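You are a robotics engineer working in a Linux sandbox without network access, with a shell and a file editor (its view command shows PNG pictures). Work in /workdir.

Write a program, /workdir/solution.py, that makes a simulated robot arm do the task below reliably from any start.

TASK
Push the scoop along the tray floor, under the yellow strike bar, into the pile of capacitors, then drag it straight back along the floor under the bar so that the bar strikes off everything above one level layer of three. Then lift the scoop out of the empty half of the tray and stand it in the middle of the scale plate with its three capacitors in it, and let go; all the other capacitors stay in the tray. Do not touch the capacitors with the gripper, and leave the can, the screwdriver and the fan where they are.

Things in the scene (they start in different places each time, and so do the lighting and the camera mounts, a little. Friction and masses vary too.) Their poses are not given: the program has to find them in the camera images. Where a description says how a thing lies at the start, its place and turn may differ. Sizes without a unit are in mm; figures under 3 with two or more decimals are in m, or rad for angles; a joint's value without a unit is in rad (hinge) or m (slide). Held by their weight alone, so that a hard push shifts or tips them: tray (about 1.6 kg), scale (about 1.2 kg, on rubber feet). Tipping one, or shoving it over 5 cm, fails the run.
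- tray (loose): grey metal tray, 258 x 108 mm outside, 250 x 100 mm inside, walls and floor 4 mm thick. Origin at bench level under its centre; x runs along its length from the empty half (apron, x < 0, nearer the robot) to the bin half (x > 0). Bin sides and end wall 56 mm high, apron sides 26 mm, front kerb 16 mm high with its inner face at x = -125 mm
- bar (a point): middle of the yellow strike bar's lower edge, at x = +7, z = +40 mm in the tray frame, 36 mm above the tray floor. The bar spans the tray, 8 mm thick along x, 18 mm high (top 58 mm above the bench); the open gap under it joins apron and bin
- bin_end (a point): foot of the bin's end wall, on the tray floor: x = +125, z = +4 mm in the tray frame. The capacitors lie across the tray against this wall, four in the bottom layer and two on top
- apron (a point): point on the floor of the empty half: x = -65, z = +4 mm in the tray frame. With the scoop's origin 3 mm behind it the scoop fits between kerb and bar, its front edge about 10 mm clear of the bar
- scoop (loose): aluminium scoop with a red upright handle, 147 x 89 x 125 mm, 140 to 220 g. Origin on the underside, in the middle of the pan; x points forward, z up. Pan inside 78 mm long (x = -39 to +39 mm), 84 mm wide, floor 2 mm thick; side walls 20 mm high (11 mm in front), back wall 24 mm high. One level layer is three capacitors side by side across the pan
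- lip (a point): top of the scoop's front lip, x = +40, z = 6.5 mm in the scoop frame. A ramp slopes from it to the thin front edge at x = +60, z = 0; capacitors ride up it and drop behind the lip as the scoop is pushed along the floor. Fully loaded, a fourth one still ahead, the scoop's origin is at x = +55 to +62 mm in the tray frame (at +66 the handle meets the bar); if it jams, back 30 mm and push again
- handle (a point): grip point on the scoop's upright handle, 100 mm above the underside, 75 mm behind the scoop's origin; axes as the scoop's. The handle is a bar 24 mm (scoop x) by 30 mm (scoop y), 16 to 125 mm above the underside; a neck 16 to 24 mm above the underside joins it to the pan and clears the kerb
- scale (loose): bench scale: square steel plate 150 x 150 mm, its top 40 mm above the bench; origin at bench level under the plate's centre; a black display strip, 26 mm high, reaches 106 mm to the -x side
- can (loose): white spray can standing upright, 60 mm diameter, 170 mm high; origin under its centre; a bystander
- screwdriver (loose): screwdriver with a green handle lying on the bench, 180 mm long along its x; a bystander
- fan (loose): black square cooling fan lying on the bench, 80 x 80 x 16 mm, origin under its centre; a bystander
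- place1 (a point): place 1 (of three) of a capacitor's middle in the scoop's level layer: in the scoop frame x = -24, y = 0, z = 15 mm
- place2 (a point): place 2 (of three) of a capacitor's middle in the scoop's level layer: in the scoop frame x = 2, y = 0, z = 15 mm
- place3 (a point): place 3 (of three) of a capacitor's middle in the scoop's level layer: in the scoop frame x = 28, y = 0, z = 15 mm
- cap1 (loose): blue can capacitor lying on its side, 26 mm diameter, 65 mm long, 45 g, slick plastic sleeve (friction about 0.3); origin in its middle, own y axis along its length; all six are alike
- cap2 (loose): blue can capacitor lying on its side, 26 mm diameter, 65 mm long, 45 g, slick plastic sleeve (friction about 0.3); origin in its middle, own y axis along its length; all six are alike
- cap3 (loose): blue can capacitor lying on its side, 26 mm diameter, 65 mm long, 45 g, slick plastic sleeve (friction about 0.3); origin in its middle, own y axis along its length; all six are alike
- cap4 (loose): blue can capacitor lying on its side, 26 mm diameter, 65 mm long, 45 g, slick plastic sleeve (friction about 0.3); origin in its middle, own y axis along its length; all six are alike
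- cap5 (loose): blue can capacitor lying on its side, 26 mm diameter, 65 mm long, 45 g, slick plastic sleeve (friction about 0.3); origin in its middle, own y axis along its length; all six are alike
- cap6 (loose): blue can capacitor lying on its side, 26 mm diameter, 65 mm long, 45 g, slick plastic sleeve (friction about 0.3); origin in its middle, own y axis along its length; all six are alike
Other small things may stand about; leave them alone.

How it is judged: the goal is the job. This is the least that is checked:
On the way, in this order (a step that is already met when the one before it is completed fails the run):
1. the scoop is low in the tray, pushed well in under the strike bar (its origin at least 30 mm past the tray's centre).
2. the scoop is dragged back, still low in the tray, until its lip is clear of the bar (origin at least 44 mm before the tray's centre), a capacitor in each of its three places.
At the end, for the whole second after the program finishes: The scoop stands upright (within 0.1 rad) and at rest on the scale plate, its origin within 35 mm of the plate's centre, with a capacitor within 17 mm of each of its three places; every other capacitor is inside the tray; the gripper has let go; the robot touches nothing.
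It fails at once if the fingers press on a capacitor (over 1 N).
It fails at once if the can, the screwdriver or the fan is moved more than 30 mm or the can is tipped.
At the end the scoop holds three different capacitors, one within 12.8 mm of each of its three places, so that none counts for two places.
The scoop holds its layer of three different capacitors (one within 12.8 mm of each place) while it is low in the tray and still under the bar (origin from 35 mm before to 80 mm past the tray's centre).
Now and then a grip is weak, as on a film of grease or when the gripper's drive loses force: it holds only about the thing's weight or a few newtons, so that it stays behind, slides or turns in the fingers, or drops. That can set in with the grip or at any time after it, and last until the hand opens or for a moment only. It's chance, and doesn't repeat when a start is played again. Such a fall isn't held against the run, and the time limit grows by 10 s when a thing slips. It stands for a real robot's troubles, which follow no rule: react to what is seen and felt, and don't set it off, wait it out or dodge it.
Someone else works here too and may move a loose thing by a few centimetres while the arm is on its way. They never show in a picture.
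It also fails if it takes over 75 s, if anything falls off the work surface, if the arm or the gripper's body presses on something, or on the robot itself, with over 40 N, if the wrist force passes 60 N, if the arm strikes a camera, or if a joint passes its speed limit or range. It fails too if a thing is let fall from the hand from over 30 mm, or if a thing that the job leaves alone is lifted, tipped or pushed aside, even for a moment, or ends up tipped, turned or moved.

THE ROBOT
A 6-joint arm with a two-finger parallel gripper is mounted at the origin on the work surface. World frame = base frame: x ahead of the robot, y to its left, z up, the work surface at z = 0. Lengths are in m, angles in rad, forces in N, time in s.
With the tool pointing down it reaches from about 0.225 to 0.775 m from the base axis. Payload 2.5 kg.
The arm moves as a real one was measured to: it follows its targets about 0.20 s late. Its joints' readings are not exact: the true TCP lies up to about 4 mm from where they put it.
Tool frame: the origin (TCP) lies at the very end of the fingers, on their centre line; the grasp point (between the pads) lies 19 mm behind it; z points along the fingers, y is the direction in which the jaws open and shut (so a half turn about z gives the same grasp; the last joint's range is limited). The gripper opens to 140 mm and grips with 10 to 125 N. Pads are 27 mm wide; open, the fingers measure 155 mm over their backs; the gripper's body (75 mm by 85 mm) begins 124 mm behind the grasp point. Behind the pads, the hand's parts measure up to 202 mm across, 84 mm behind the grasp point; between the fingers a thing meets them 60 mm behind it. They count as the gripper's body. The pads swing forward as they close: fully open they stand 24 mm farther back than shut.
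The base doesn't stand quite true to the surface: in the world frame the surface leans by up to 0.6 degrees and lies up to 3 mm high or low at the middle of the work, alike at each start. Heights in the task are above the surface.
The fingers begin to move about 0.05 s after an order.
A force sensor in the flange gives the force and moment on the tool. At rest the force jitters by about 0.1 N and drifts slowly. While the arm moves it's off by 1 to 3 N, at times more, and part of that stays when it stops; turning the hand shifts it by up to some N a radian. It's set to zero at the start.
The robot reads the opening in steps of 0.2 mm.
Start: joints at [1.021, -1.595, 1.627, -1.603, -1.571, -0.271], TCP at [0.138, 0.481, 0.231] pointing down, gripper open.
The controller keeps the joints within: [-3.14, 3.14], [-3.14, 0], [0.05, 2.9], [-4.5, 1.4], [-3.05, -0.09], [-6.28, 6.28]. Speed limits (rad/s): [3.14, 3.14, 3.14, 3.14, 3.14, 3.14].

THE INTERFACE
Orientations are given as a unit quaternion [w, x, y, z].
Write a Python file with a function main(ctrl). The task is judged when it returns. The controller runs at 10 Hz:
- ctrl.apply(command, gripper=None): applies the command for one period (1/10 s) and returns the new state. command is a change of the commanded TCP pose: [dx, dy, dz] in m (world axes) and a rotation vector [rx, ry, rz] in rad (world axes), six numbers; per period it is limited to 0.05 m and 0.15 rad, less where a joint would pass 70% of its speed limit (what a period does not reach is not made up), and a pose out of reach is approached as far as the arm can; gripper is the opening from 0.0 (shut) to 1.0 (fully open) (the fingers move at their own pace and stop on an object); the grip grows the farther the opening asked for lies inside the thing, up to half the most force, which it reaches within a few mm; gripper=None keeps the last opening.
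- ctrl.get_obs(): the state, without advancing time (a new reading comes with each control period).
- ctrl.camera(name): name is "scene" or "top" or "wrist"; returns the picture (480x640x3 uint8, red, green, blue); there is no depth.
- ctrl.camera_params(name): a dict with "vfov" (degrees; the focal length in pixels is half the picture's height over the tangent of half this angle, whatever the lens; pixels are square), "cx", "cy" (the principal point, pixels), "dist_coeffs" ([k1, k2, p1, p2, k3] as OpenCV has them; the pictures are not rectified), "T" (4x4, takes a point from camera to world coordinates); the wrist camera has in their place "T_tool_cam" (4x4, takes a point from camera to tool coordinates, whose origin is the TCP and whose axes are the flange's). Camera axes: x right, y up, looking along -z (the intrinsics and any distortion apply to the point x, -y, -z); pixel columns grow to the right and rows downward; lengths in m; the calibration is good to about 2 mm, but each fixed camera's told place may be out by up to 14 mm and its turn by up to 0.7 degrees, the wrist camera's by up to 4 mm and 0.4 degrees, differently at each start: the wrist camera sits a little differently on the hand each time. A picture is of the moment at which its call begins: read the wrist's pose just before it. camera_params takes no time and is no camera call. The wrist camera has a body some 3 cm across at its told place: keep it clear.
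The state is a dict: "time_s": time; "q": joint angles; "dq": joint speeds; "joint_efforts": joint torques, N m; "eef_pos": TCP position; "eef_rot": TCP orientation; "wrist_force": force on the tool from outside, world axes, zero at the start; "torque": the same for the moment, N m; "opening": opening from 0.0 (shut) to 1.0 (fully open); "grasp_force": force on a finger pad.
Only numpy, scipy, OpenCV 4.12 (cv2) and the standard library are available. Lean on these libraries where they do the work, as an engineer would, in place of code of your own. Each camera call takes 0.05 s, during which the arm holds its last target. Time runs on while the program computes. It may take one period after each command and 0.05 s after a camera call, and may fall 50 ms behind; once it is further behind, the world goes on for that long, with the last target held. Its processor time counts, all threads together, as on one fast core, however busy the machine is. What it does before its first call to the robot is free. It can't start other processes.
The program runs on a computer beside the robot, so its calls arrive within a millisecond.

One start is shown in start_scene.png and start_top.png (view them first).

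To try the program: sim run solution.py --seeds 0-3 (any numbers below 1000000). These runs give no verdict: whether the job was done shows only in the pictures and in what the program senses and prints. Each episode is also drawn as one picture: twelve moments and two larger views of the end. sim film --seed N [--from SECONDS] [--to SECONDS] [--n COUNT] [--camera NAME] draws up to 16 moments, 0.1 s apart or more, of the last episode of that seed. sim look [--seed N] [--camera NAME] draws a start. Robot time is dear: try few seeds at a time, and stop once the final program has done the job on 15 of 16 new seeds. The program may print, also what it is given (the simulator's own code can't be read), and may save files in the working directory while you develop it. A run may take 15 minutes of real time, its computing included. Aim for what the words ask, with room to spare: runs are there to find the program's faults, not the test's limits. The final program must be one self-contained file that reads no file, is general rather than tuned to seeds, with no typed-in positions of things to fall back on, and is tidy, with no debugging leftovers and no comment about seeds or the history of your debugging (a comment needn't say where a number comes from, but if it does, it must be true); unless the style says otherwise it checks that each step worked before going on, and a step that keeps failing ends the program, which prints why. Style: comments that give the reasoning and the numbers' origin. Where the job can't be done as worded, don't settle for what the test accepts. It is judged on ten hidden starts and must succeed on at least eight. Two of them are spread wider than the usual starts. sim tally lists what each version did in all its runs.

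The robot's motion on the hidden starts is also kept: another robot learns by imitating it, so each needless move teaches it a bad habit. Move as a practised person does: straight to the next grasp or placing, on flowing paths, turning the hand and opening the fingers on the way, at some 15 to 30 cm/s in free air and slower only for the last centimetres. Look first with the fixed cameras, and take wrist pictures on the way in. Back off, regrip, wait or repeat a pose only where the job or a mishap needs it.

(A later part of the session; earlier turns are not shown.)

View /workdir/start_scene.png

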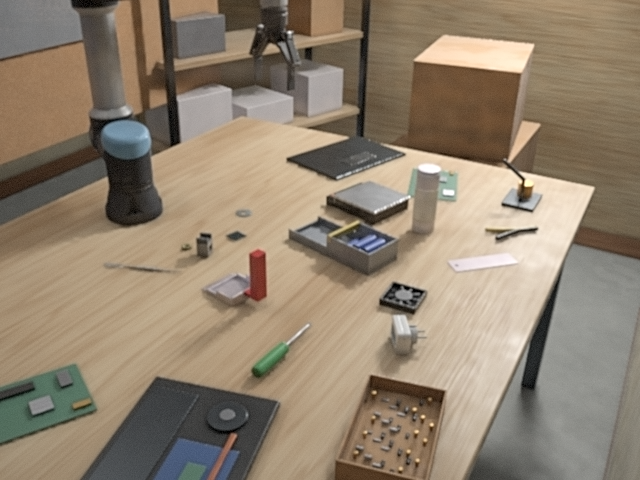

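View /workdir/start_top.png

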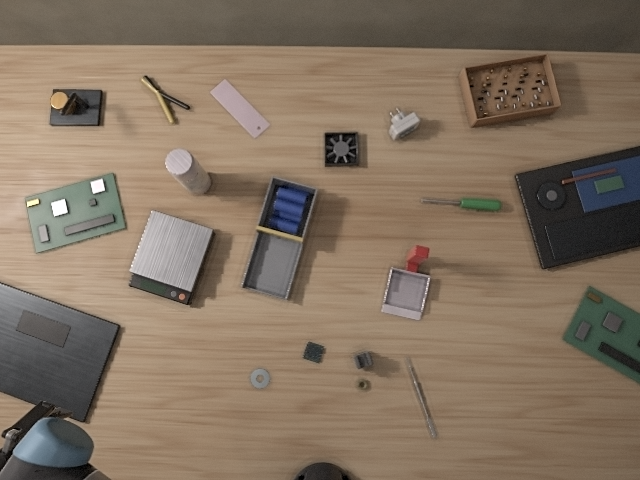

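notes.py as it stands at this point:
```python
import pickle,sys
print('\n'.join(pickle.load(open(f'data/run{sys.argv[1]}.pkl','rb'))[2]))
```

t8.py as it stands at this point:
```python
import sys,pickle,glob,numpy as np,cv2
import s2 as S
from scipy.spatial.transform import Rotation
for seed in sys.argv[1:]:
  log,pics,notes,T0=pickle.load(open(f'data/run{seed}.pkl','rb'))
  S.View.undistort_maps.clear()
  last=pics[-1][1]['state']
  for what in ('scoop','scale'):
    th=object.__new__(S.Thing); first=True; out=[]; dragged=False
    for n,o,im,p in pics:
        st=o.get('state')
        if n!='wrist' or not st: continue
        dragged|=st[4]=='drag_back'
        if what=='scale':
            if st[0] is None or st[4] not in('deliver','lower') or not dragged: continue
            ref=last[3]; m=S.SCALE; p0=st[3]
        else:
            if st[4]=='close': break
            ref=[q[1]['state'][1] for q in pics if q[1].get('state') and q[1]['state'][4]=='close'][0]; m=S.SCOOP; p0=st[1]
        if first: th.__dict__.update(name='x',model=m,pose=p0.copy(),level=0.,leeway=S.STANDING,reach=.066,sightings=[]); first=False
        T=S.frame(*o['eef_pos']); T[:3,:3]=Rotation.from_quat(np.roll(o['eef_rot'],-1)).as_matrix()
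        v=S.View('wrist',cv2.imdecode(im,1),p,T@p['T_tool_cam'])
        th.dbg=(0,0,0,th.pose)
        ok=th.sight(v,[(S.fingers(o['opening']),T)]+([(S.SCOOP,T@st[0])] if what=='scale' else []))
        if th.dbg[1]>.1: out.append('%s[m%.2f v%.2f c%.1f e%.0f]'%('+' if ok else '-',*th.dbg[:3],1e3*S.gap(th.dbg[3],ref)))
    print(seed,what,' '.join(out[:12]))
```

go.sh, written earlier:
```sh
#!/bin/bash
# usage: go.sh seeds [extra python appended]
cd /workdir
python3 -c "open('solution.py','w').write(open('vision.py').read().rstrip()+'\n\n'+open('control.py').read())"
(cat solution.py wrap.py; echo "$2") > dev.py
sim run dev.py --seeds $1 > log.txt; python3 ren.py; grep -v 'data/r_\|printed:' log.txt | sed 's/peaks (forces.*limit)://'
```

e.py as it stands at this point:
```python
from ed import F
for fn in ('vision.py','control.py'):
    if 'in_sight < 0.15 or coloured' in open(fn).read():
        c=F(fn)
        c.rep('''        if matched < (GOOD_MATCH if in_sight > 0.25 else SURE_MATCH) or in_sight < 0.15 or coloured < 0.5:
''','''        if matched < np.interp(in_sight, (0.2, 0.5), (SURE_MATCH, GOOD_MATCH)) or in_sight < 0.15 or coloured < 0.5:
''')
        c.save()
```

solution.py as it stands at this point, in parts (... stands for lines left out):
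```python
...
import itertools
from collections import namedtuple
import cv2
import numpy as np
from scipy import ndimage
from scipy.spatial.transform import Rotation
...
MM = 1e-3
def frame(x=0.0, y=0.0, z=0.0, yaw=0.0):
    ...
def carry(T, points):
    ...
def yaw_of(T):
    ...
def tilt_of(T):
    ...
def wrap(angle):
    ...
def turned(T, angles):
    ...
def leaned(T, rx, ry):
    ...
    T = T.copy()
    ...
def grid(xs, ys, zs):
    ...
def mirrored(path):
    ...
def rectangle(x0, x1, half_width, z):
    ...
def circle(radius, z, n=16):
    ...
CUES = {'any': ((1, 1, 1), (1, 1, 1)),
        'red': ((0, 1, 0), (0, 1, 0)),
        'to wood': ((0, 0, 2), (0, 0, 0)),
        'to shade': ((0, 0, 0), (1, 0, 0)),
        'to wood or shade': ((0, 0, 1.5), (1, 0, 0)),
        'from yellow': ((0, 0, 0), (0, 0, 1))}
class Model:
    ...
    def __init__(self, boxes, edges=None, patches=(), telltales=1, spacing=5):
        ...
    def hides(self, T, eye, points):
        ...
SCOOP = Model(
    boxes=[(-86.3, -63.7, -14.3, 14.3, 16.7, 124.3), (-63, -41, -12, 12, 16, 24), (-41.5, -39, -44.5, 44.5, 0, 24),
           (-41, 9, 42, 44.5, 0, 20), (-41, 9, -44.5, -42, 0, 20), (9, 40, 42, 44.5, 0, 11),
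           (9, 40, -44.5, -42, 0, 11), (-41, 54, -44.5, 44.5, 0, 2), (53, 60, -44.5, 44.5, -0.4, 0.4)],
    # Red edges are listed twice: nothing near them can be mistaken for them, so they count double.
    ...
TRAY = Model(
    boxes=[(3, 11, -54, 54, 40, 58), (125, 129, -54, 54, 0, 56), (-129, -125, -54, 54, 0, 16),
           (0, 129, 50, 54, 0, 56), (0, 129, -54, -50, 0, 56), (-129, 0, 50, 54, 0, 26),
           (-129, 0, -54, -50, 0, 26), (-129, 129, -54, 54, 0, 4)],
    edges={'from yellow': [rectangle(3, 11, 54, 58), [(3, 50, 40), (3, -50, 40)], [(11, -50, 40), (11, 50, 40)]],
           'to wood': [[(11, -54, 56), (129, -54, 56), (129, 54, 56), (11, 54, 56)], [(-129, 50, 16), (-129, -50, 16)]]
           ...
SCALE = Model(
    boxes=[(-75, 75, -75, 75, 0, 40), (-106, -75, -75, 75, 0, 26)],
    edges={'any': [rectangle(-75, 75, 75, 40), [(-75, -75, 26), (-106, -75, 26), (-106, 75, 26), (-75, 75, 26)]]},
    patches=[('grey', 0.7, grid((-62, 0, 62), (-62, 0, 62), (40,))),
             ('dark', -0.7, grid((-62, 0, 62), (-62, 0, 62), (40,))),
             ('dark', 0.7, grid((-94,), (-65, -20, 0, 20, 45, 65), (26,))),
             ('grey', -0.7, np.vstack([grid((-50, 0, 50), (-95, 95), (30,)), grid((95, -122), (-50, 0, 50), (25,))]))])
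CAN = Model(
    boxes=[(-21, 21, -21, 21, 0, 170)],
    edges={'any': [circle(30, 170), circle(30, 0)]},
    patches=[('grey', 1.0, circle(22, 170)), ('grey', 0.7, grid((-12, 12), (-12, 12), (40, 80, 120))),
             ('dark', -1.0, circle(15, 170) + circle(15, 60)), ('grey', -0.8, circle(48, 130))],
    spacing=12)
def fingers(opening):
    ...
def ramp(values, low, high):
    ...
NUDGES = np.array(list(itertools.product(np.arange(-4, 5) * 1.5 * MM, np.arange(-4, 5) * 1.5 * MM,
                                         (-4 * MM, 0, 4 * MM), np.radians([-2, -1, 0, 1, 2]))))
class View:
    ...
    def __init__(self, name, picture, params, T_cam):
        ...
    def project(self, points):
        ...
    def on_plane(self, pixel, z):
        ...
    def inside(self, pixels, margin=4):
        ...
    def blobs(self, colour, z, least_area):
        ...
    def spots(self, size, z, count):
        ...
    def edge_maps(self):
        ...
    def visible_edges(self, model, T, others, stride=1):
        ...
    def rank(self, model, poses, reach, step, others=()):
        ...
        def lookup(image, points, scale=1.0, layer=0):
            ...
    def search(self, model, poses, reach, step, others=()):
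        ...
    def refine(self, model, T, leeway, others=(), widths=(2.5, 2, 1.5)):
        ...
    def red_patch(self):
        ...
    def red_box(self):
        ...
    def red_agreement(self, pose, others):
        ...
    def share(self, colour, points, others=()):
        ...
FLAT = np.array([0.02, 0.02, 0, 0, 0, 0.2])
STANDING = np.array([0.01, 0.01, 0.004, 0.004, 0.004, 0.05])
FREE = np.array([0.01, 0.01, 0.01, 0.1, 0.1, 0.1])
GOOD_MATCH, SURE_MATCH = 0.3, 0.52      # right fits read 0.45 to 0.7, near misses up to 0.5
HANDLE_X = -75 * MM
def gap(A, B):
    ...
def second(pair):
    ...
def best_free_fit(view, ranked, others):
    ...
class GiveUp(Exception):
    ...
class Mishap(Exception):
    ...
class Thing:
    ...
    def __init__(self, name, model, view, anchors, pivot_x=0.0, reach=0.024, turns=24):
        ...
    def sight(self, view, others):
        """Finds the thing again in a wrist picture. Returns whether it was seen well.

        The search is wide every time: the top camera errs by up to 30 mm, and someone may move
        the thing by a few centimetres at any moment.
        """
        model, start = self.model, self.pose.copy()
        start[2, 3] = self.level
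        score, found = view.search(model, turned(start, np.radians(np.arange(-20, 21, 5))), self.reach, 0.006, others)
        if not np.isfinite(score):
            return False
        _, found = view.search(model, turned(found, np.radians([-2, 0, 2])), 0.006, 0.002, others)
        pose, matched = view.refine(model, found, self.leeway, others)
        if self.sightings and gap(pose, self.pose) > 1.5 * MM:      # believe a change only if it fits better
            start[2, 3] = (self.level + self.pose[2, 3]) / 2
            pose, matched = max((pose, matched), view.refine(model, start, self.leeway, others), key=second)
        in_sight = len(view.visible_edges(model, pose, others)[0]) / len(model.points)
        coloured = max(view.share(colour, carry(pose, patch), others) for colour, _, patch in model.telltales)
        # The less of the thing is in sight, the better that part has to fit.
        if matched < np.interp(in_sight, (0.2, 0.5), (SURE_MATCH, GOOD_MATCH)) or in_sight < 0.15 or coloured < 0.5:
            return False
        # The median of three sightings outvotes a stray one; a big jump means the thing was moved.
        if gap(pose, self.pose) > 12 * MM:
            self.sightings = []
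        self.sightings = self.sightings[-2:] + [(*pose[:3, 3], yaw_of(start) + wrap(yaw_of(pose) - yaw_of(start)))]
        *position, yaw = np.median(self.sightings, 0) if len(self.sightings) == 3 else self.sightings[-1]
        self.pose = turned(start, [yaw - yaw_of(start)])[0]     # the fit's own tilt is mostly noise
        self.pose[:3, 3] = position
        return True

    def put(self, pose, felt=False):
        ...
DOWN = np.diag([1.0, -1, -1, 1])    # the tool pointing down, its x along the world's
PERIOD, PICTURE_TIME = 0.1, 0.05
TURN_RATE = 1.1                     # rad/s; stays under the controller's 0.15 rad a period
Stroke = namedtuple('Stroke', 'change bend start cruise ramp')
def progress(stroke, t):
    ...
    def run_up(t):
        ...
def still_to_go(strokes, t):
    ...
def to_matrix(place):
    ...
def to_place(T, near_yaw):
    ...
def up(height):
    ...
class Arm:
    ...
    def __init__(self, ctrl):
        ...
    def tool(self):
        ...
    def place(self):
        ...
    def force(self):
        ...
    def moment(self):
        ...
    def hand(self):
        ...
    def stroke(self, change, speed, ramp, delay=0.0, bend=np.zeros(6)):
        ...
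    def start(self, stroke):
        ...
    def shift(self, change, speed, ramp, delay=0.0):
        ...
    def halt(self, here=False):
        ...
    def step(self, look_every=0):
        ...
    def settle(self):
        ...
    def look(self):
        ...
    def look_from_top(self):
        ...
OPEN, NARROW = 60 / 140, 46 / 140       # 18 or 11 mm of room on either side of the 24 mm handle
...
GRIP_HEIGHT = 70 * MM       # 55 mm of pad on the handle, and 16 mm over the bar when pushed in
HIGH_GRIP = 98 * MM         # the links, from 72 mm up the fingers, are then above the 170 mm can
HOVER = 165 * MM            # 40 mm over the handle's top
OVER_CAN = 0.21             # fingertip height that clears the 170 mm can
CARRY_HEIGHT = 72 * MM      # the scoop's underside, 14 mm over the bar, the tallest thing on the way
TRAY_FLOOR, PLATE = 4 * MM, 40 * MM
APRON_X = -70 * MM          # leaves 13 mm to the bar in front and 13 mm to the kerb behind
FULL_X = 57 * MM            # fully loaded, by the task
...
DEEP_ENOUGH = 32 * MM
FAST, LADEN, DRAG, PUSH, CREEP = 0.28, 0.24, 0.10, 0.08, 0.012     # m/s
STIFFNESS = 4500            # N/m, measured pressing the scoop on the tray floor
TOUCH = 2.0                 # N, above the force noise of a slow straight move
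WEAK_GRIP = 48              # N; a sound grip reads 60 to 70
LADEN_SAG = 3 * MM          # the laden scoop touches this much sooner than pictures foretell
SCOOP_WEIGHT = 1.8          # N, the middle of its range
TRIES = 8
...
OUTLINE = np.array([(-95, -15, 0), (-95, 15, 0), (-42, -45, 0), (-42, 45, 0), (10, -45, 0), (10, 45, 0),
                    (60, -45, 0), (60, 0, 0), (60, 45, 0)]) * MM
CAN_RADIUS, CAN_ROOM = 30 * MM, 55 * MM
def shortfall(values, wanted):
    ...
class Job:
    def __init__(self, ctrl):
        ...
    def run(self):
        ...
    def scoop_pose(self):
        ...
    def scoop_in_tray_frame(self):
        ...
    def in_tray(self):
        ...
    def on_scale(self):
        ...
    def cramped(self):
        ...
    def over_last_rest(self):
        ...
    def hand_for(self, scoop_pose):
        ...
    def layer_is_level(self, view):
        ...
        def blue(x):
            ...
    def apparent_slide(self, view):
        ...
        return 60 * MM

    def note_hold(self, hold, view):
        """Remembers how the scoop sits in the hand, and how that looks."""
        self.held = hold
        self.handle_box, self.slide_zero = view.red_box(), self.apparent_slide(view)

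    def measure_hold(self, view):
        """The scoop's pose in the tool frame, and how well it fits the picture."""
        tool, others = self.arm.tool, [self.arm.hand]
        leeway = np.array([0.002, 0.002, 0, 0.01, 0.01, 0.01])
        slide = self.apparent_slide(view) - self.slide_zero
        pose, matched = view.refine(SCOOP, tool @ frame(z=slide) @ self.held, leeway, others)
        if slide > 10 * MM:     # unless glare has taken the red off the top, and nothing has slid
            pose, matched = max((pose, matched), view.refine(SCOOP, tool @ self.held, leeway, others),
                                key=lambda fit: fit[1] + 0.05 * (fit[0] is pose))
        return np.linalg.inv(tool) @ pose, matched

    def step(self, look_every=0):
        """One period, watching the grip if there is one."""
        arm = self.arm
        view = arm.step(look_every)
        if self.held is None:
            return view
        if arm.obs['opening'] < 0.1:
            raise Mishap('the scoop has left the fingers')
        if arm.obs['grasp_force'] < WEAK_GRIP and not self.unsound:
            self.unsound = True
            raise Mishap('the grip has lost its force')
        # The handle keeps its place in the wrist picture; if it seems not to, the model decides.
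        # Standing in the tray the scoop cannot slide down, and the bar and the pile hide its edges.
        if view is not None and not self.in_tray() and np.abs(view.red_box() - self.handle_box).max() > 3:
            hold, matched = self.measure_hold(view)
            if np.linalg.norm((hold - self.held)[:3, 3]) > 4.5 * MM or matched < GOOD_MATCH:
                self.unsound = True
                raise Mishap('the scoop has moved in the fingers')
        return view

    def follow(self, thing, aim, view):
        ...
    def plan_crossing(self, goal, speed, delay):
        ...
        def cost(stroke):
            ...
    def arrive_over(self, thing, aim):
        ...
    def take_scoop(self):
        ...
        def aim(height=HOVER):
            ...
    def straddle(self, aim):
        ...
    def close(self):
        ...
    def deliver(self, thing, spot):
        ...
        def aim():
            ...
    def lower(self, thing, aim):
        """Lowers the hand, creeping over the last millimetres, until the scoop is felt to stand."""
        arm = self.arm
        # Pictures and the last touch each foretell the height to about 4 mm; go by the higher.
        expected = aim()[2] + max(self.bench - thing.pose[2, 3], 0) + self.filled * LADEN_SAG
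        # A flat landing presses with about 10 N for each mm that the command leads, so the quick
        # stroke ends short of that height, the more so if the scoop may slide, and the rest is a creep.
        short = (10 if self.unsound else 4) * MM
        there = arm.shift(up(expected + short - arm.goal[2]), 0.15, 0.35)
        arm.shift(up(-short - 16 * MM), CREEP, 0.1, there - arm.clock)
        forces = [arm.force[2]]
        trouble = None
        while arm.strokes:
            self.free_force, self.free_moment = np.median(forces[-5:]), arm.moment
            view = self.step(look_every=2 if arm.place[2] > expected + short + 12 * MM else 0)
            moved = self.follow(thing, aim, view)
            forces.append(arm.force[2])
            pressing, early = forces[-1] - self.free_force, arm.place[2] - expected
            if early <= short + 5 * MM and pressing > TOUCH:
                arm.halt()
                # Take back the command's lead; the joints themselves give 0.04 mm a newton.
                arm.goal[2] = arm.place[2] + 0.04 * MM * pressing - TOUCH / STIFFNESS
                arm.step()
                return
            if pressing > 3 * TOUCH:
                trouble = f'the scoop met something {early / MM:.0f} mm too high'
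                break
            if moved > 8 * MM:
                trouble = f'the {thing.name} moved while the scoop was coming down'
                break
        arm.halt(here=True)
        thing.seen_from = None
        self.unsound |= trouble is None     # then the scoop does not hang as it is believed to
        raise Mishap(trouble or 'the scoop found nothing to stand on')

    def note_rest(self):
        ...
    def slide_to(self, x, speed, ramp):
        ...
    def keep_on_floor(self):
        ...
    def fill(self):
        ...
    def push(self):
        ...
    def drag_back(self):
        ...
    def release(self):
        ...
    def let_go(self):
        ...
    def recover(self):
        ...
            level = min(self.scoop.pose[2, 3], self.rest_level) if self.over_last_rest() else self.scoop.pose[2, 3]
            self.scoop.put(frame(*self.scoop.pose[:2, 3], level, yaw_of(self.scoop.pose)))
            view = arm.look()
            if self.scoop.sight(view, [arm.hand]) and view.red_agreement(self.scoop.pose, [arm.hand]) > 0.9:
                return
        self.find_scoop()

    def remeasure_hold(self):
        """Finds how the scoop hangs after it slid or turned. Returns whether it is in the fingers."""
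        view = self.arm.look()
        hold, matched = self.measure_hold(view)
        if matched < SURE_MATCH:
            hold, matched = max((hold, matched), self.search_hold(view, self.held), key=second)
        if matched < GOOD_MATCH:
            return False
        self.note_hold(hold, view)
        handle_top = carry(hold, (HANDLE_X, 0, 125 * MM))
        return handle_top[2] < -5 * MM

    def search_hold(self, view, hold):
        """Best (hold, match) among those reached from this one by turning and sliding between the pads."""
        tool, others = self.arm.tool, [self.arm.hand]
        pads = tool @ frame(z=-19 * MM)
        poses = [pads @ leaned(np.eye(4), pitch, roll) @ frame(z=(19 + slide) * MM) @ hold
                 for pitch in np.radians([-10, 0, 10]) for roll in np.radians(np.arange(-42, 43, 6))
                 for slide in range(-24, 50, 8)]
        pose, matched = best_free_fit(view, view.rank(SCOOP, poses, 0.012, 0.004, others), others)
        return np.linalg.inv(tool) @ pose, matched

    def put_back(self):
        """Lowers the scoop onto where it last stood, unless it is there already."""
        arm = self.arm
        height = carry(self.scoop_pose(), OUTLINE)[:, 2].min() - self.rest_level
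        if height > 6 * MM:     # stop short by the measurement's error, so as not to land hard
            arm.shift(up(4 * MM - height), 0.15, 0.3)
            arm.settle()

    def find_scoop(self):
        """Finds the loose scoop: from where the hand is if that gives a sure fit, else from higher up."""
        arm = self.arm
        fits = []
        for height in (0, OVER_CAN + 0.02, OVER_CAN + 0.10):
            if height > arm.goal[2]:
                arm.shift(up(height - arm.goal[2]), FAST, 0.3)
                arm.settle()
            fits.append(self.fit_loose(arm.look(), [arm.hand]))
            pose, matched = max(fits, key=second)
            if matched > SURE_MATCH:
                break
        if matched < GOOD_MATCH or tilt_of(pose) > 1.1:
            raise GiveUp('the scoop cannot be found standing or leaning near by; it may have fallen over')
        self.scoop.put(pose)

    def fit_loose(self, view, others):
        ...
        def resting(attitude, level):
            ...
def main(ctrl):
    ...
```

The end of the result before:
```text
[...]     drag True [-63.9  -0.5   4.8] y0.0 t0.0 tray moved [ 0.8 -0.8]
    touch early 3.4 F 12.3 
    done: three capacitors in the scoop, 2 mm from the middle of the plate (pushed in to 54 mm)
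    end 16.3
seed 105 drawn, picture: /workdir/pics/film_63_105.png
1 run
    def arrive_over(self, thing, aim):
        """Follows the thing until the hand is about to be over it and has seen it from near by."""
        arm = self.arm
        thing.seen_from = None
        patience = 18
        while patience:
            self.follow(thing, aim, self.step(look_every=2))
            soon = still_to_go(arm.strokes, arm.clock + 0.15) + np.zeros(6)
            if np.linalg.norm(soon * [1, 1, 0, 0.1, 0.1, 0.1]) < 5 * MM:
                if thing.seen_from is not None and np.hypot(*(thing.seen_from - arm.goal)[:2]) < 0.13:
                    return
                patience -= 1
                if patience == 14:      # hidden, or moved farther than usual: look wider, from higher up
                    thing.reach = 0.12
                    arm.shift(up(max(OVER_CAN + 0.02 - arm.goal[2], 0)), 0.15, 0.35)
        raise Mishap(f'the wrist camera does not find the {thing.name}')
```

```bash
cd /workdir && ls -t data | head -5; cat > t9.py <<'EOF'
import pickle,glob,numpy as np
for f in sorted(glob.glob('data/run*.pkl')):
    log=pickle.load(open(f,'rb'))[0]
    for i in range(1,len(log)):
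        if log[i][1]==0.0 and log[i-1][1] not in (0.0,None):
            print(f,'%.1f'%log[i][2]['time_s'],' '.join('%.0f/%.1f'%(o['grasp_force'],o['opening']*140) for _,_,o in log[i:i+9]))
EOF
python3 t9.py
```

```text
run105.pkl
run20.pkl
run12.pkl
run19.pkl
run18.pkl
data/run0.pkl 4.7 0/50.1 2/25.3 63/23.1 63/23.1 63/23.1 63/23.1 63/23.1 63/23.1 63/23.1
data/run1.pkl 3.2 0/50.1 4/25.3 62/22.9 62/22.9 62/22.9 62/22.9 62/22.9 62/22.9 62/22.9
data/run10.pkl 3.1 0/50.1 8/25.3 64/22.9 64/22.9 64/22.9 64/22.9 64/22.9 64/22.9 64/22.9
data/run10.pkl 12.7 61/22.5 61/22.5 61/22.5 61/22.5 61/22.5 61/22.5 61/22.5 61/22.5 61/22.5
data/run105.pkl 3.7 0/50.1 0/25.1 62/23.1 61/23.1 61/23.1 61/23.1 61/23.1 61/23.1 61/23.1
data/run11.pkl 2.9 0/50.1 0/25.3 61/23.1 61/23.1 61/23.1 61/23.1 61/23.1 61/23.1 61/23.1
data/run11.pkl 10.6 0/50.1 0/25.1 62/22.9 62/22.9 62/22.9 62/22.9 62/22.9 62/22.9 62/22.9
data/run12.pkl 4.5 0/36.0 62/21.5 62/21.5 61/21.5 61/21.5 61/21.5 61/21.5 61/21.5 61/21.5
data/run12.pkl 10.9 0/50.1 0/25.3 62/22.7 62/22.7 62/22.7 62/22.7 61/22.7 61/22.7 61/22.7
data/run13.pkl 4.6 0/50.1 0/25.3 61/22.9 61/22.9 61/22.9 61/22.9 61/22.9 61/22.9 61/22.9
data/run13.pkl 17.0 0/50.1 1/25.3 61/22.9 61/22.9 61/22.9 61/22.9 61/22.9 61/22.9 61/22.9
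data/run14.pkl 3.7 0/50.1 1/25.1 61/23.1 61/23.1 61/23.1 61/23.1 61/23.1 61/23.1 61/23.1
data/run14.pkl 14.6 0/50.1 3/25.3 62/22.9 62/22.9 61/22.7 61/22.7 61/22.7 61/22.7 61/22.7
data/run15.pkl 5.1 0/50.1 0/25.1 63/23.3 62/23.3 62/23.3 62/23.3 62/23.3 62/23.3 62/23.3
data/run15.pkl 17.5 0/50.1 0/25.1 62/23.1 62/23.1 62/23.1 62/23.1 62/23.1 62/23.1 62/23.1
data/run16.pkl 4.0 0/50.1 0/25.1 63/22.9 63/22.9 63/22.7 63/22.7 63/22.7 63/22.7 63/22.7
data/run16.pkl 16.1 0/50.1 2/25.3 62/22.7 61/22.7 61/22.7 61/22.7 61/22.7 61/22.7 61/22.7
data/run17.pkl 3.2 0/50.1 0/25.1 63/23.1 63/23.1 62/23.1 62/23.1 62/23.1 62/23.1 62/23.1
data/run18.pkl 4.2 0/50.1 0/25.1 61/23.1 61/23.1 61/23.1 61/23.1 61/23.1 61/23.1 61/23.1
data/run19.pkl 4.9 0/50.1 0/25.3 63/23.3 62/23.3 62/23.3 62/23.3 62/23.3 62/23.3 62/23.3
data/run2.pkl 5.2 0/50.1 0/25.1 61/22.9 61/22.9 61/22.9 61/22.9 61/22.9 61/22.9 61/22.9
data/run20.pkl 4.7 0/50.1 0/25.1 61/23.1 61/23.1 61/23.1 61/23.1 61/23.1 61/23.1 61/23.1
data/run20.pkl 12.2 0/50.1 3/25.3 62/23.1 62/23.1 62/23.1 62/23.1 63/23.1 63/23.1 63/23.1
data/run3.pkl 3.5 0/50.1 0/25.1 63/23.1 63/23.1 62/23.1 62/23.1 62/23.1 62/23.1 62/23.1
data/run4.pkl 3.2 0/50.1 2/25.3 62/23.1 62/23.1 61/23.1 61/23.1 61/23.1 61/23.1 61/23.1
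data/run5.pkl 4.4 0/50.1 4/25.3 62/23.1 62/23.1 62/23.1 62/23.1 62/23.1 62/23.1 62/23.1
data/run8.pkl 5.1 0/50.1 2/25.3 63/23.1 0/24.9 0/24.9 0/24.9 0/34.8 0/58.7 0/59.9
data/run8.pkl 6.8 0/50.1 0/25.3 63/23.1 62/23.1 62/23.1 62/23.1 62/23.1 62/23.1 62/23.1
data/run9.pkl 4.5 0/50.1 0/25.1 62/23.1 61/23.1 61/23.1 61/23.1 61/23.1 61/23.1 61/23.1
data/run9.pkl 7.3 62/22.1 62/22.1 62/22.1 62/22.1 62/22.1 62/22.1 62/22.1 62/22.1 62/22.1
data/run9.pkl 10.3 0/50.1 2/25.1 62/22.9 63/22.9 38/23.3 36/23.3 36/23.3 36/23.3 36/23.3
data/run913.pkl 4.5 0/50.1 0/25.3 61/23.1 61/23.1 61/23.1 61/23.1 61/23.1 61/23.1 61/23.1
data/run913.pkl 17.5 0/50.1 0/25.3 61/22.3 61/22.3 61/22.3 61/22.3 61/22.3 61/22.3 61/22.3
```

```bash
cd /workdir && md5sum solution.py; sim run solution.py --seeds 108-111 | sed 's/peaks (forces.*limit)://' | grep -v printed:
```

```text
c3e9bdde5944b8b372503c4d6169527e  solution.py
seed 108: ran (21.71 s, 0.11 s of it while the program computed)
   {'wrist_N': 8.79, 'joint_speed': 0.39}; upsets: ['scoop was moved 27 mm at 3.5 s']
    10.1 s: taking a better grip now that the scoop stands in the tray
    17.6 s: the scale moved while the scoop was coming down
    done: three capacitors in the scoop, 2 mm from the middle of the plate (pushed in to 57 mm)
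seed 109: stopped at 5.72 s: the force at the wrist passed 60 N (5.72 s, 0.55 s of it while the program computed)
   {'wrist_N': 60.31, 'joint_speed': 0.47}
    4.3 s: the grip has lost its force
seed 110: ran (16.04 s, 0.09 s of it while the program computed)
   {'wrist_N': 12.07, 'joint_speed': 0.31}
    done: three capacitors in the scoop, 1 mm from the middle of the plate (pushed in to 54 mm)
seed 111: ran (18.2 s, 0.1 s of it while the program computed)
   {'wrist_N': 15.08, 'joint_speed': 0.25}
    4.7 s: the grip has lost its force
    8.2 s: taking a better grip now that the scoop stands in the tray
    done: three capacitors in the scoop, 0 mm from the middle of the plate (pushed in to 57 mm)
seed 108 drawn, picture: /workdir/pics/film_67_108.png
seed 109 drawn, picture: /workdir/pics/film_67_109.png
seed 110 drawn, picture: /workdir/pics/film_67_110.png
seed 111 drawn, picture: /workdir/pics/film_67_111.png
4 run
```

```bash
cd /workdir && sim film --seed 109 --from 3.6 --to 5.72 --n 16 --camera wrist; sim film --seed 109 --from 3.6 --to 5.72 --n 12 --camera scene
```

```text
picture: /workdir/pics/part_4_109.png
picture: /workdir/pics/part_5_109.png
```

View /workdir/pics/part_4_109.png

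View /workdir/pics/part_5_109.png

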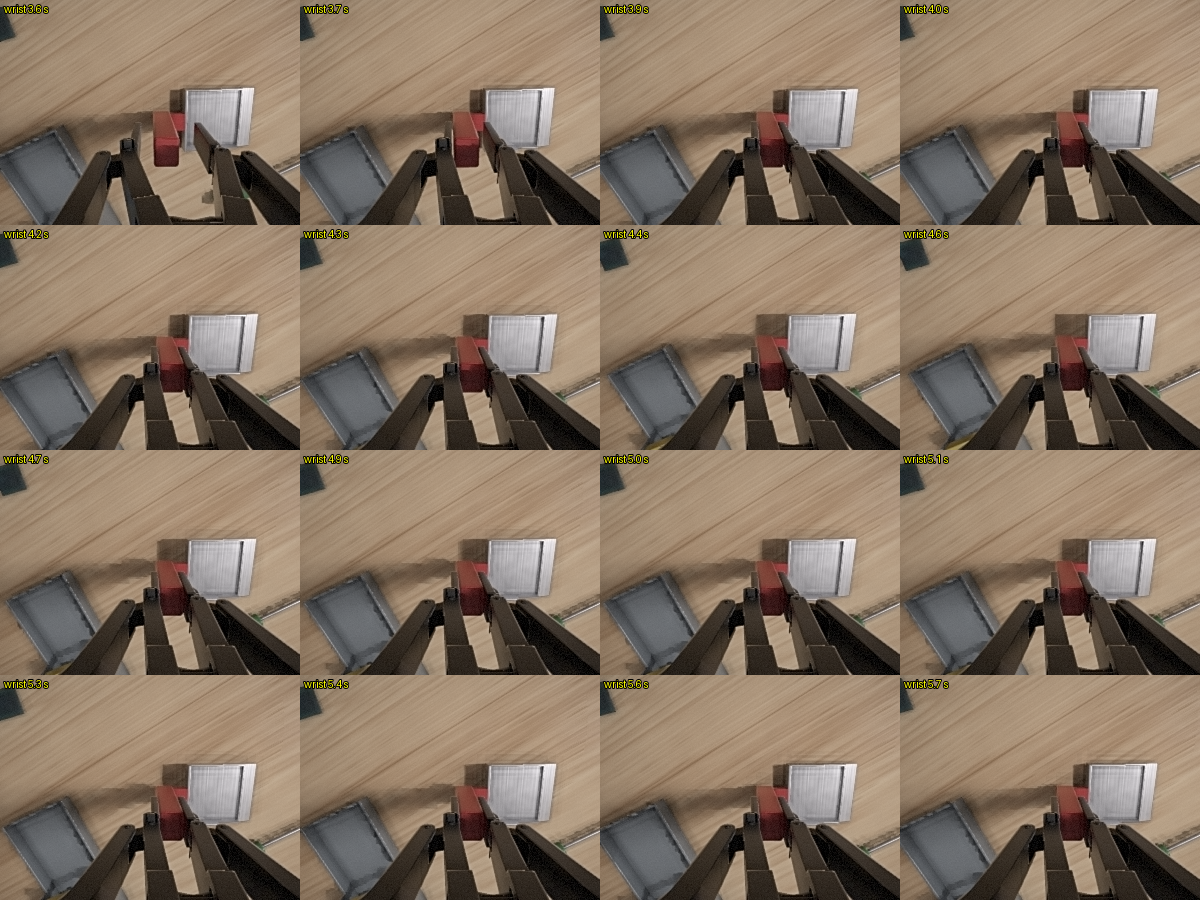

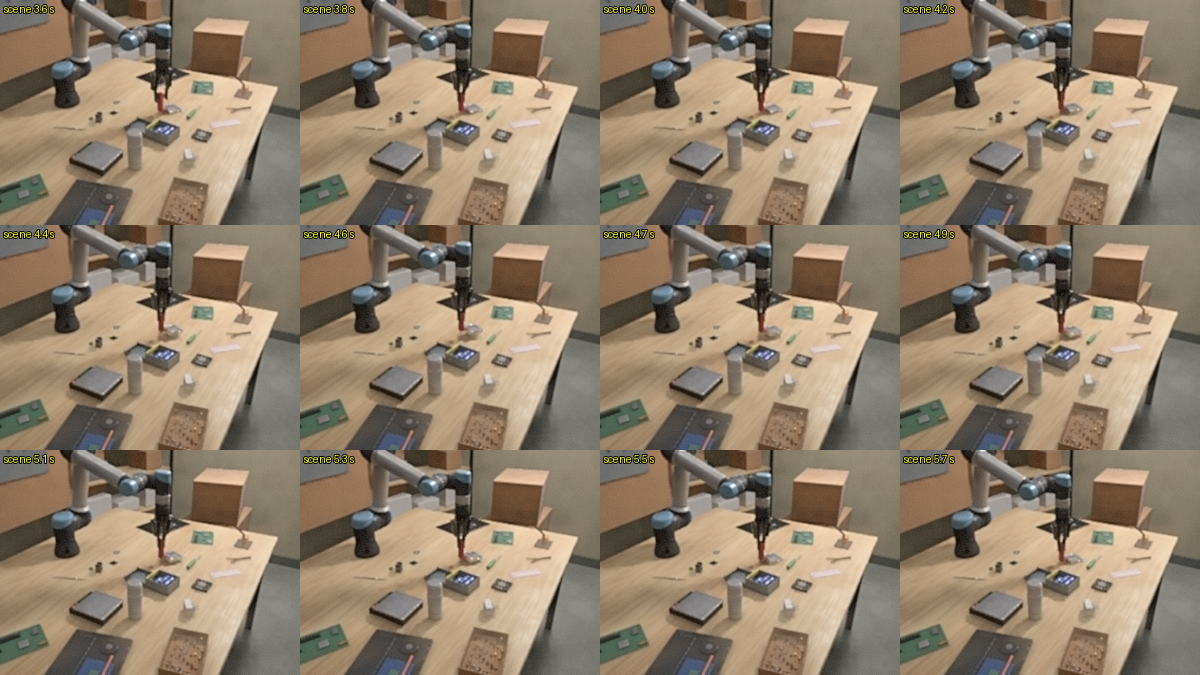

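```bash
cd /workdir && cat > e.py <<'EOF'
from ed import F
c=F('control.py')
c.between('''    def remeasure_hold(self):''','''    def search_hold(self''','''    def remeasure_hold(self):
        """Finds how the scoop hangs after it slid or turned. Returns whether it is in the fingers."""
        view = self.arm.look()
        if not self.handle_shifted(view):
            return True
        hold, matched = self.measure_hold(view)
        if matched < SURE_MATCH:
            # A wide search also turns up chance fits, so its find must be clearly better, and possible:
            # a hanging scoop does not slide up.
            found, found_match = self.search_hold(view, self.held)
            if found_match > matched + 0.06 and (found - self.held)[2, 3] > -5 * MM:
                hold, matched = found, found_match
        if matched < GOOD_MATCH:
            return False
        self.note_hold(hold, view)
        handle_top = carry(hold, (HANDLE_X, 0, 125 * MM))
        return handle_top[2] < -5 * MM

''')
c.rep('''not self.in_tray() and np.abs(view.red_box() - self.handle_box).max() > 3:''','''not self.in_tray() and self.handle_shifted(view):''')
c.rep('''    def measure_hold(self, view):''','''    def handle_shifted(self, view):
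        return np.abs(view.red_box() - self.handle_box).max() > 3      # pixels

    def measure_hold(self, view):''')
c.between('''    def put_back(self):''','''    def find_scoop(self''','''    def put_back(self):
        """Lowers the scoop onto where it last stood, unless it is there already."""
        arm = self.arm
        height = carry(self.scoop_pose(), OUTLINE)[:, 2].min() - self.rest_level
        # However the scoop has slid, it touches no later than at the hand's height when it last stood.
        expected = max(arm.place[2] - height, self.rest_place[2])
        if arm.goal[2] - expected < 3 * MM:
            return
        there = arm.shift(up(min(expected + 8 * MM - arm.goal[2], 0)), 0.15, 0.3)
        arm.shift(up(expected - arm.goal[2]), CREEP, 0.1, there - arm.clock - 0.1)
        free = arm.force[2]
        while arm.strokes:
            arm.step()
            if arm.force[2] - free > 2 * TOUCH:
                arm.halt(here=True)

''')
c.save()
EOF
cat ed.py; python3 e.py; sed -n '/def remeasure_hold/,/def find_scoop/p' control.py
cat >> wrap.py <<'EOF'
def WEAK(cond):
    # fakes a low pad force reading until the hand opens; the scoop does not slide
    st={}
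    ap=Rec.apply
    def apply(s,cmd,g=None):
        o=ap(s,cmd,g); j=getattr(s,'job',None)
        if j is None or st.get('over'): return o
        if 'on' not in st and j.held is not None and cond(j,s.phase): st['on']=1; print('   [faked weak reading]')
        if 'on' in st:
            if g>.3: st['over']=1
            else: o=dict(o,grasp_force=30.)
        return o
    Rec.apply=apply
EOF
```

```bash
cd /workdir && ./go.sh 109 "WEAK(lambda j,p:p=='deliver' and j.scoop_pose()[2,3]>.012)"; python3 notes.py 109 | sed -n '/> close/,$p' | head -40; ./go.sh 108;  python3 notes.py 108 | sed -n '/> drag_back/,$p' | sed -n '/> deliver/,$p' | grep -v share
```

```text
class F:
    def __init__(s,f): s.f=f; s.s=open(f).read()
    def rep(s,a,b):
        assert a in s.s,a
        s.s=s.s.replace(a,b)
    def between(s,a,b,new):
        i=s.s.index(a); j=s.s.index(b,i); s.s=s.s[:i]+new+s.s[j:]
    def save(s): open(s.f,'w').write(s.s)
    def remeasure_hold(self):
        """Finds how the scoop hangs after it slid or turned. Returns whether it is in the fingers."""
        view = self.arm.look()
        if not self.handle_shifted(view):
            return True
        hold, matched = self.measure_hold(view)
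        if matched < SURE_MATCH:
            # A wide search also turns up chance fits, so its find must be clearly better, and possible:
            # a hanging scoop does not slide up.
            found, found_match = self.search_hold(view, self.held)
            if found_match > matched + 0.06 and (found - self.held)[2, 3] > -5 * MM:
                hold, matched = found, found_match
        if matched < GOOD_MATCH:
            return False
        self.note_hold(hold, view)
        handle_top = carry(hold, (HANDLE_X, 0, 125 * MM))
        return handle_top[2] < -5 * MM

    def search_hold(self, view, hold):
        """Best (hold, match) among those reached from this one by turning and sliding between the pads."""
        tool, others = self.arm.tool, [self.arm.hand]
        pads = tool @ frame(z=-19 * MM)
        poses = [pads @ leaned(np.eye(4), pitch, roll) @ frame(z=(19 + slide) * MM) @ hold
                 for pitch in np.radians([-10, 0, 10]) for roll in np.radians(np.arange(-42, 43, 6))
                 for slide in range(-24, 50, 8)]
        pose, matched = best_free_fit(view, view.rank(SCOOP, poses, 0.012, 0.004, others), others)
        return np.linalg.inv(tool) @ pose, matched

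    def put_back(self):
        """Lowers the scoop onto where it last stood, unless it is there already."""
        arm = self.arm
        height = carry(self.scoop_pose(), OUTLINE)[:, 2].min() - self.rest_level
        # However the scoop has slid, it touches no later than at the hand's height when it last stood.
        expected = max(arm.place[2] - height, self.rest_place[2])
        if arm.goal[2] - expected < 3 * MM:
            return
        there = arm.shift(up(min(expected + 8 * MM - arm.goal[2], 0)), 0.15, 0.3)
        arm.shift(up(expected - arm.goal[2]), CREEP, 0.1, there - arm.clock - 0.1)
        free = arm.force[2]
        while arm.strokes:
            arm.step()
            if arm.force[2] - free > 2 * TOUCH:
                arm.halt(here=True)

    def find_scoop(self):
```

```text
seed 109: ran (20.11 s, 0.31 s of it while the program computed)
   {'wrist_N': 12.09, 'joint_speed': 0.47}
       [faked weak reading]
    4.5 s: the grip has lost its force
    rehold True [-1.1 77.5 67.3] y89.8 t0.1 z 58
    touch early 0.4 F 14.7 [-69.1  -0.1   4.6] y-0.0 t0.1
    push [54.9  0.4  5.7] y0.3 t0.0
    drag True [-63.4   0.    4.9] y-0.0 t0.0 tray moved [ 0.7 -0.3]
    touch early 4.3 F 6.7 
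    done: three capacitors in the scoop, 2 mm from the middle of the plate (pushed in to 55 mm)
    end 18.7
seed 109 drawn, picture: /workdir/pics/film_68_109.png
1 run
3.58 > close
3.92     refine m0.45 [579.6 225.4   4.8] y59.3 t0.1
3.92 held [-1.1 77.5 67.3] y89.8 t0.1
3.92 > deliver
4.42 cross [  -99.9  -207.5    -0.  -1131.9    -0.3     1.3] [ 0. -0.  0.  0.  0.  0.] 1.02902880999297
4.53 > recover
4.72 > remeasure_hold
4.78 > put_back
6.33     refine m0.54 [579.  224.4   4.5] y58.7 t0.0
6.33   sight scoop True [579.  224.4   4.5] y58.7 t0.0
6.33 > take_scoop
6.72 > close
7.08     refine m0.48 [581.3 227.    4.1] y58.6 t0.0
7.08 held [-0.5 78.4 70.4] y90.1 t0.0
7.08 > deliver
7.58 cross [ -102.4  -209.4    -0.  -1119.1    -0.     -0.2] [ 0. -0.  0.  0.  0.  0.] 1.0173661116743962
7.72     refine m0.67 [594.3 -40.    0.3] y-6.0 t0.0
7.72       share yellow 0.00
7.72       share blue 0.00
7.72   sight tray False [585.3 -63.7   0. ] y-5.5 t0.0
7.97     refine m0.52 [586.3 -39.5   0. ] y-6.1 t0.0
7.97       share yellow 0.00
7.97       share blue 0.00
7.97   sight tray False [585.3 -63.7   0. ] y-5.5 t0.0
8.22     refine m0.67 [594.8 -41.2  -0.3] y-6.3 t0.0
8.22       share yellow 0.00
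8.22       share blue 0.00
8.22   sight tray False [585.3 -63.7   0. ] y-5.5 t0.0
8.47     refine m0.41 [595.8 -41.1   0.2] y-6.1 t0.0
8.47       share yellow 0.38
8.47       share blue 1.00
8.47   sight tray False [585.3 -63.7   0. ] y-5.5 t0.0
8.72     refine m0.49 [596.6 -43.2  -0.2] y-6.5 t0.0
8.72       share yellow 0.00
8.72       share blue 0.00
8.72   sight tray False [585.3 -63.7   0. ] y-5.5 t0.0
8.97     refine m0.55 [599.5 -43.    0.7] y-6.9 t0.0
8.97       share yellow 0.89
8.97       share blue 1.00
8.97   sight tray True [599.5 -43.    0.7] y-6.9 t0.0
seed 108: ran (22.52 s, 0.77 s of it while the program computed)
   {'wrist_N': 8.95, 'joint_speed': 0.39}; upsets: ['scoop was moved 27 mm at 3.6 s']
    touch early -0.8 F 6.0 [-69.7  -0.1   3.3] y0.0 t0.0
    10.4 s: taking a better grip now that the scoop stands in the tray
    push [57.2  0.5  7.2] y0.1 t0.0
    drag True [-63.   -0.1   8.1] y0.1 t0.0 tray moved [-0.7 -0.1]
    18.0 s: the scale moved while the scoop was coming down
    touch early 8.1 F 7.4 
    done: three capacitors in the scoop, 1 mm from the middle of the plate (pushed in to 57 mm)
    end 21.1
seed 108 drawn, picture: /workdir/pics/film_69_108.png
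1 run
15.64 > deliver
16.14 cross [ 55.1 337.4  -0.    0.1  -0.    0.5] [-0.  0.  0.  0.  0.  0.] 1.4243072638311451
16.29   sight scale False [535.3 270.9   0. ] y-5.0 t0.0
16.54   sight scale False [535.3 270.9   0. ] y-5.0 t0.0
16.79   sight scale False [535.3 270.9   0. ] y-5.0 t0.0
17.04   sight scale False [535.3 270.9   0. ] y-5.0 t0.0
17.29     refine m0.51 [503.5  77.5  72.5] y-4.8 t0.5
17.29   hold d [ 0.6  0.9 -1. ] m0.51
17.29     refine m0.56 [537.8 282.5   0.3] y-3.2 t0.0
17.29   sight scale False [535.3 270.9   0. ] y-5.0 t0.0
17.54     refine m0.57 [513.4 137.1  71.6] y-4.8 t0.5
17.54   hold d [0.1 0.8 0. ] m0.57
17.54     refine m0.62 [541.5 315.   -4. ] y-5.8 t0.0
17.54   sight scale True [541.5 315.   -4. ] y-5.8 t0.0
17.79     refine m0.49 [523.1 195.8  72.7] y-4.8 t0.6
17.79   hold d [ 1.5  0.9 -1. ] m0.49
17.79     refine m0.29 [564.4 279.6  -0.8] y-3.6 t0.0
17.84     refine m0.47 [539.8 306.1  -5.6] y-5.0 t0.0
17.84   sight scale True [539.8 306.1  -5.6] y-5.0 t0.0
17.94 > lower
18.09     refine m0.61 [537.7 284.5  -5.9] y-4.7 t0.0
18.09     refine m0.51 [539.6 303.9  -6.8] y-4.8 t0.0
18.09   sight scale True [537.7 284.5  -5.9] y-4.7 t0.0
18.09 > recover
18.29 > deliver
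18.39 cross [ -2.  -19.7  -0.    0.5  -0.    0. ] [ 0. -0.  0.  0.  0.  0.] 0.08251855027111943
18.54     refine m0.68 [538.1 285.1  -5.1] y-5.3 t0.0
18.54   sight scale True [538.1 285.1  -5.1] y-5.3 t0.0
18.79     refine m0.68 [538.2 285.1  -5.4] y-5.3 t0.0
18.79   sight scale True [538.1 285.1  -5.4] y-5.3 t0.0
18.79 > lower
19.04     refine m0.65 [538.1 285.   -5.4] y-5.1 t0.0
19.04   sight scale True [538.1 285.1  -5.4] y-5.3 t0.0
19.29     refine m0.69 [537.8 285.1  -6.2] y-4.9 t0.0
19.29   sight scale True [538.1 285.1  -5.4] y-5.1 t0.0
19.99 > let_go
21.04     refine m0.57 [538.3 285.9  40.9] y-4.5 t0.0
21.04   sight scoop True [538.3 285.9  40.9] y-4.5 t0.0
21.09     refine m0.41 [539.5 285.1   2.8] y-5.1 t0.0
21.09   sight scale True [539.5 285.1   2.8] y-5.1 t0.0
```

```bash
cd /workdir && md5sum solution.py; sim run solution.py --seeds 112-115 | sed 's/peaks (forces.*limit)://' | grep -v printed:
```

```text
579bbecb738a7e2c744a26bacf4cbd97  solution.py
seed 112: ran (16.56 s, 0.11 s of it while the program computed)
   {'wrist_N': 12.25, 'joint_speed': 0.33}
    done: three capacitors in the scoop, 2 mm from the middle of the plate (pushed in to 55 mm)
seed 113: ran (16.9 s, 0.1 s of it while the program computed)
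   {'wrist_N': 12.39, 'joint_speed': 0.31}
    done: three capacitors in the scoop, 3 mm from the middle of the plate (pushed in to 57 mm)
seed 114: ran (16.87 s, 0.12 s of it while the program computed)
   {'wrist_N': 6.99, 'joint_speed': 0.27}
    done: three capacitors in the scoop, 1 mm from the middle of the plate (pushed in to 53 mm)
seed 115: ran (20.27 s, 0.12 s of it while the program computed)
   {'wrist_N': 8.36, 'joint_speed': 0.42}
    15.8 s: the scale moved while the scoop was coming down
    done: three capacitors in the scoop, 1 mm from the middle of the plate (pushed in to 56 mm)
seed 112 drawn, picture: /workdir/pics/film_73_112.png
seed 113 drawn, picture: /workdir/pics/film_73_113.png
seed 114 drawn, picture: /workdir/pics/film_73_114.png
seed 115 drawn, picture: /workdir/pics/film_73_115.png
4 run
```

```bash
cd /workdir && ./go.sh 115;  python3 notes.py 115 | sed -n '/> drag_back/,$p' | sed -n '/> deliver/,$p' | grep -v share; sed -e 's/^        if matched < np.interp/        self.dbg=(matched,in_sight,coloured,pose)\n&/' solution.py > s2.py; python3 t8.py 115 108 109 105 | grep scale
```

```text
seed 115: ran (19.88 s, 0.68 s of it while the program computed)
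   {'wrist_N': 8.32, 'joint_speed': 0.39}
    touch early -0.5 F 10.5 [-69.1  -0.2   3.6] y-0.0 t0.1
    push [56. -0.  6.] y0.1 t0.0
    drag True [-64.2  -0.2   4.9] y0.1 t0.0 tray moved [-0.8  0.3]
    touch early 4.2 F 6.5 
    done: three capacitors in the scoop, 0 mm from the middle of the plate (pushed in to 56 mm)
    end 18.5
seed 115 drawn, picture: /workdir/pics/film_74_115.png
1 run
13.53 > deliver
13.93     refine m0.57 [ 405.7 -138.1   10.7] y-5.6 t0.0
13.93   hold d [-0.   0.4  0. ] m0.57
14.03 cross [110.3 355.1  -0.   -0.   -0.   -0. ] [-0.  0.  0.  0.  0.  0.] 1.549552070899762
14.18     refine m0.55 [ 406.3 -138.5   44.3] y-5.5 t0.3
14.18   hold d [-0.   0.2  0. ] m0.55
14.18   sight scale False [516.8 216.6   0. ] y-3.3 t0.0
14.43     refine m0.56 [ 407.8 -134.    67.7] y-5.5 t0.3
14.43   hold d [-0.   0.2  0. ] m0.56
14.43   sight scale False [516.8 216.6   0. ] y-3.3 t0.0
14.68     refine m0.57 [ 416.2 -106.3   71.1] y-5.4 t0.3
14.68   hold d [0.2 0.5 0. ] m0.57
14.68   sight scale False [516.8 216.6   0. ] y-3.3 t0.0
14.93     refine m0.57 [432.5 -55.3  71.5] y-5.5 t0.2
14.93   hold d [0.  0.5 0. ] m0.57
14.93   sight scale False [516.8 216.6   0. ] y-3.3 t0.0
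15.18     refine m0.58 [450.1   1.1  71.5] y-5.3 t0.3
15.18   hold d [0.1 0.7 0. ] m0.58
15.18     refine m0.00 [474.8 270.6   0. ] y-25.3 t0.0
15.18   sight scale False [516.8 216.6   0. ] y-3.3 t0.0
15.43     refine m0.58 [467.9  58.2  71.6] y-5.4 t0.2
15.43   hold d [0.  0.6 0. ] m0.58
15.43     refine m0.50 [522.6 211.5  -1.7] y-3.3 t0.0
15.43   sight scale True [522.6 211.5  -1.7] y-3.3 t0.0
15.68     refine m0.55 [486.5 114.7  71.8] y-5.4 t0.3
15.68   hold d [0.1 0.4 0. ] m0.55
15.68     refine m0.56 [522.7 214.3  -0.8] y-2.2 t0.0
15.68     refine m0.57 [522.4 214.4  -0.5] y-2.4 t0.0
15.73   sight scale True [522.4 214.4  -0.5] y-2.4 t0.0
15.98     refine m0.53 [507.4 168.8  71.7] y-5.1 t0.6
15.98   hold d [0.5 0.6 0. ] m0.53
15.98     refine m0.54 [525.  215.1  -5.3] y-2.2 t0.0
15.98     refine m0.45 [521.8 214.4   1. ] y-2.3 t0.0
15.98   sight scale True [522.6 214.4  -1.7] y-2.4 t0.0
15.98 > lower
16.23     refine m0.45 [522.8 215.9   1. ] y-3.1 t0.0
16.23     refine m0.64 [526.1 216.1  -6.2] y-3.1 t0.0
16.23   sight scale True [525.  215.1  -5.3] y-2.4 t0.0
16.48     refine m0.53 [521.7 213.4  55.7] y-5.4 t0.2
16.48   hold d [0.1 0.6 0. ] m0.53
16.48     refine m0.64 [526.  216.1  -6.4] y-3.1 t0.0
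16.48     refine m0.64 [526.  216.2  -6.5] y-3.1 t0.0
16.48   sight scale True [526.  216.1  -6.2] y-3.1 t0.0
17.38 > let_go
18.43     refine m0.59 [525.9 216.1  38.5] y-5.1 t0.1
18.43   sight scoop True [525.9 216.1  38.5] y-5.1 t0.0
18.43     refine m0.47 [525.9 215.9  -2. ] y-4.1 t0.0
18.43   sight scale True [525.9 215.9  -2. ] y-4.1 t0.0
115 scale +[m0.52 v0.37 c1.0 e7] +[m0.57 v0.34 c1.0 e5] +[m0.53 v0.51 c0.8 e2] +[m0.64 v0.64 c1.0 e0] +[m0.64 v0.67 c1.0 e0]
108 scale -[m0.50 v0.20 c0.0 e12] +[m0.66 v0.25 c1.0 e17] +[m0.46 v0.39 c1.0 e21] +[m0.56 v0.62 c1.0 e2] +[m0.68 v0.67 c1.0 e0] +[m0.67 v0.67 c1.0 e0] +[m0.65 v0.72 c1.0 e0] +[m0.69 v0.65 c1.0 e1]
109 scale -[m0.33 v0.16 c1.0 e33] -[m0.35 v0.16 c1.0 e5] -[m0.39 v0.27 c1.0 e54] -[m0.39 v0.32 c1.0 e5] +[m0.62 v0.61 c1.0 e1] +[m0.66 v0.65 c1.0 e0]
105 scale -[m0.32 v0.12 c1.0 e37] -[m0.29 v0.22 c0.5 e93] -[m0.25 v0.29 c0.5 e80] -[m0.33 v0.26 c1.0 e8] +[m0.62 v0.35 c1.0 e1] +[m0.65 v0.51 c1.0 e1] +[m0.73 v0.52 c1.0 e1] +[m0.73 v0.64 c1.0 e1]
```

```bash
cd /workdir && cat > e.py <<'EOF'
from ed import F
c=F('control.py')
c.rep('''            if moved > 8 * MM:
''','''            # Over the open plate a correction can be made on the way down; between the tray's walls it can't.
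            if moved > (25 if thing is self.scale else 8) * MM:
''')
c.save()
EOF
python3 e.py; python3 -c "open('solution.py','w').write(open('vision.py').read().rstrip()+'\n\n'+open('control.py').read())"; md5sum solution.py; sim run solution.py --seeds 116-119 | sed 's/peaks (forces.*limit)://' | grep -v printed:
```

```text
3d2dbb30ab1448d64853b0c3b408fd4a  solution.py
seed 116: ran (18.12 s, 0.12 s of it while the program computed)
   {'wrist_N': 22.03, 'joint_speed': 0.5}
    done: three capacitors in the scoop, 2 mm from the middle of the plate (pushed in to 53 mm)
seed 117: ran (18.81 s, 0.11 s of it while the program computed)
   {'wrist_N': 7.79, 'joint_speed': 0.43}; upsets: ['scoop was moved 29 mm at 2.8 s']
    done: three capacitors in the scoop, 2 mm from the middle of the plate (pushed in to 46 mm)
seed 118: ran (20.11 s, 0.11 s of it while the program computed)
   {'wrist_N': 7.16, 'joint_speed': 0.51}; upsets: ['scoop was moved 15 mm at 3.4 s']
    done: three capacitors in the scoop, 1 mm from the middle of the plate (pushed in to 55 mm)
seed 119: ran (17.32 s, 0.12 s of it while the program computed)
   {'wrist_N': 10.48, 'joint_speed': 0.29}; upsets: ['scoop was moved 27 mm at 1.9 s']
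    done: three capacitors in the scoop, 5 mm from the middle of the plate (pushed in to 55 mm)
seed 116 drawn, picture: /workdir/pics/film_78_116.png
seed 117 drawn, picture: /workdir/pics/film_78_117.png
seed 118 drawn, picture: /workdir/pics/film_78_118.png
seed 119 drawn, picture: /workdir/pics/film_78_119.png
4 run
```

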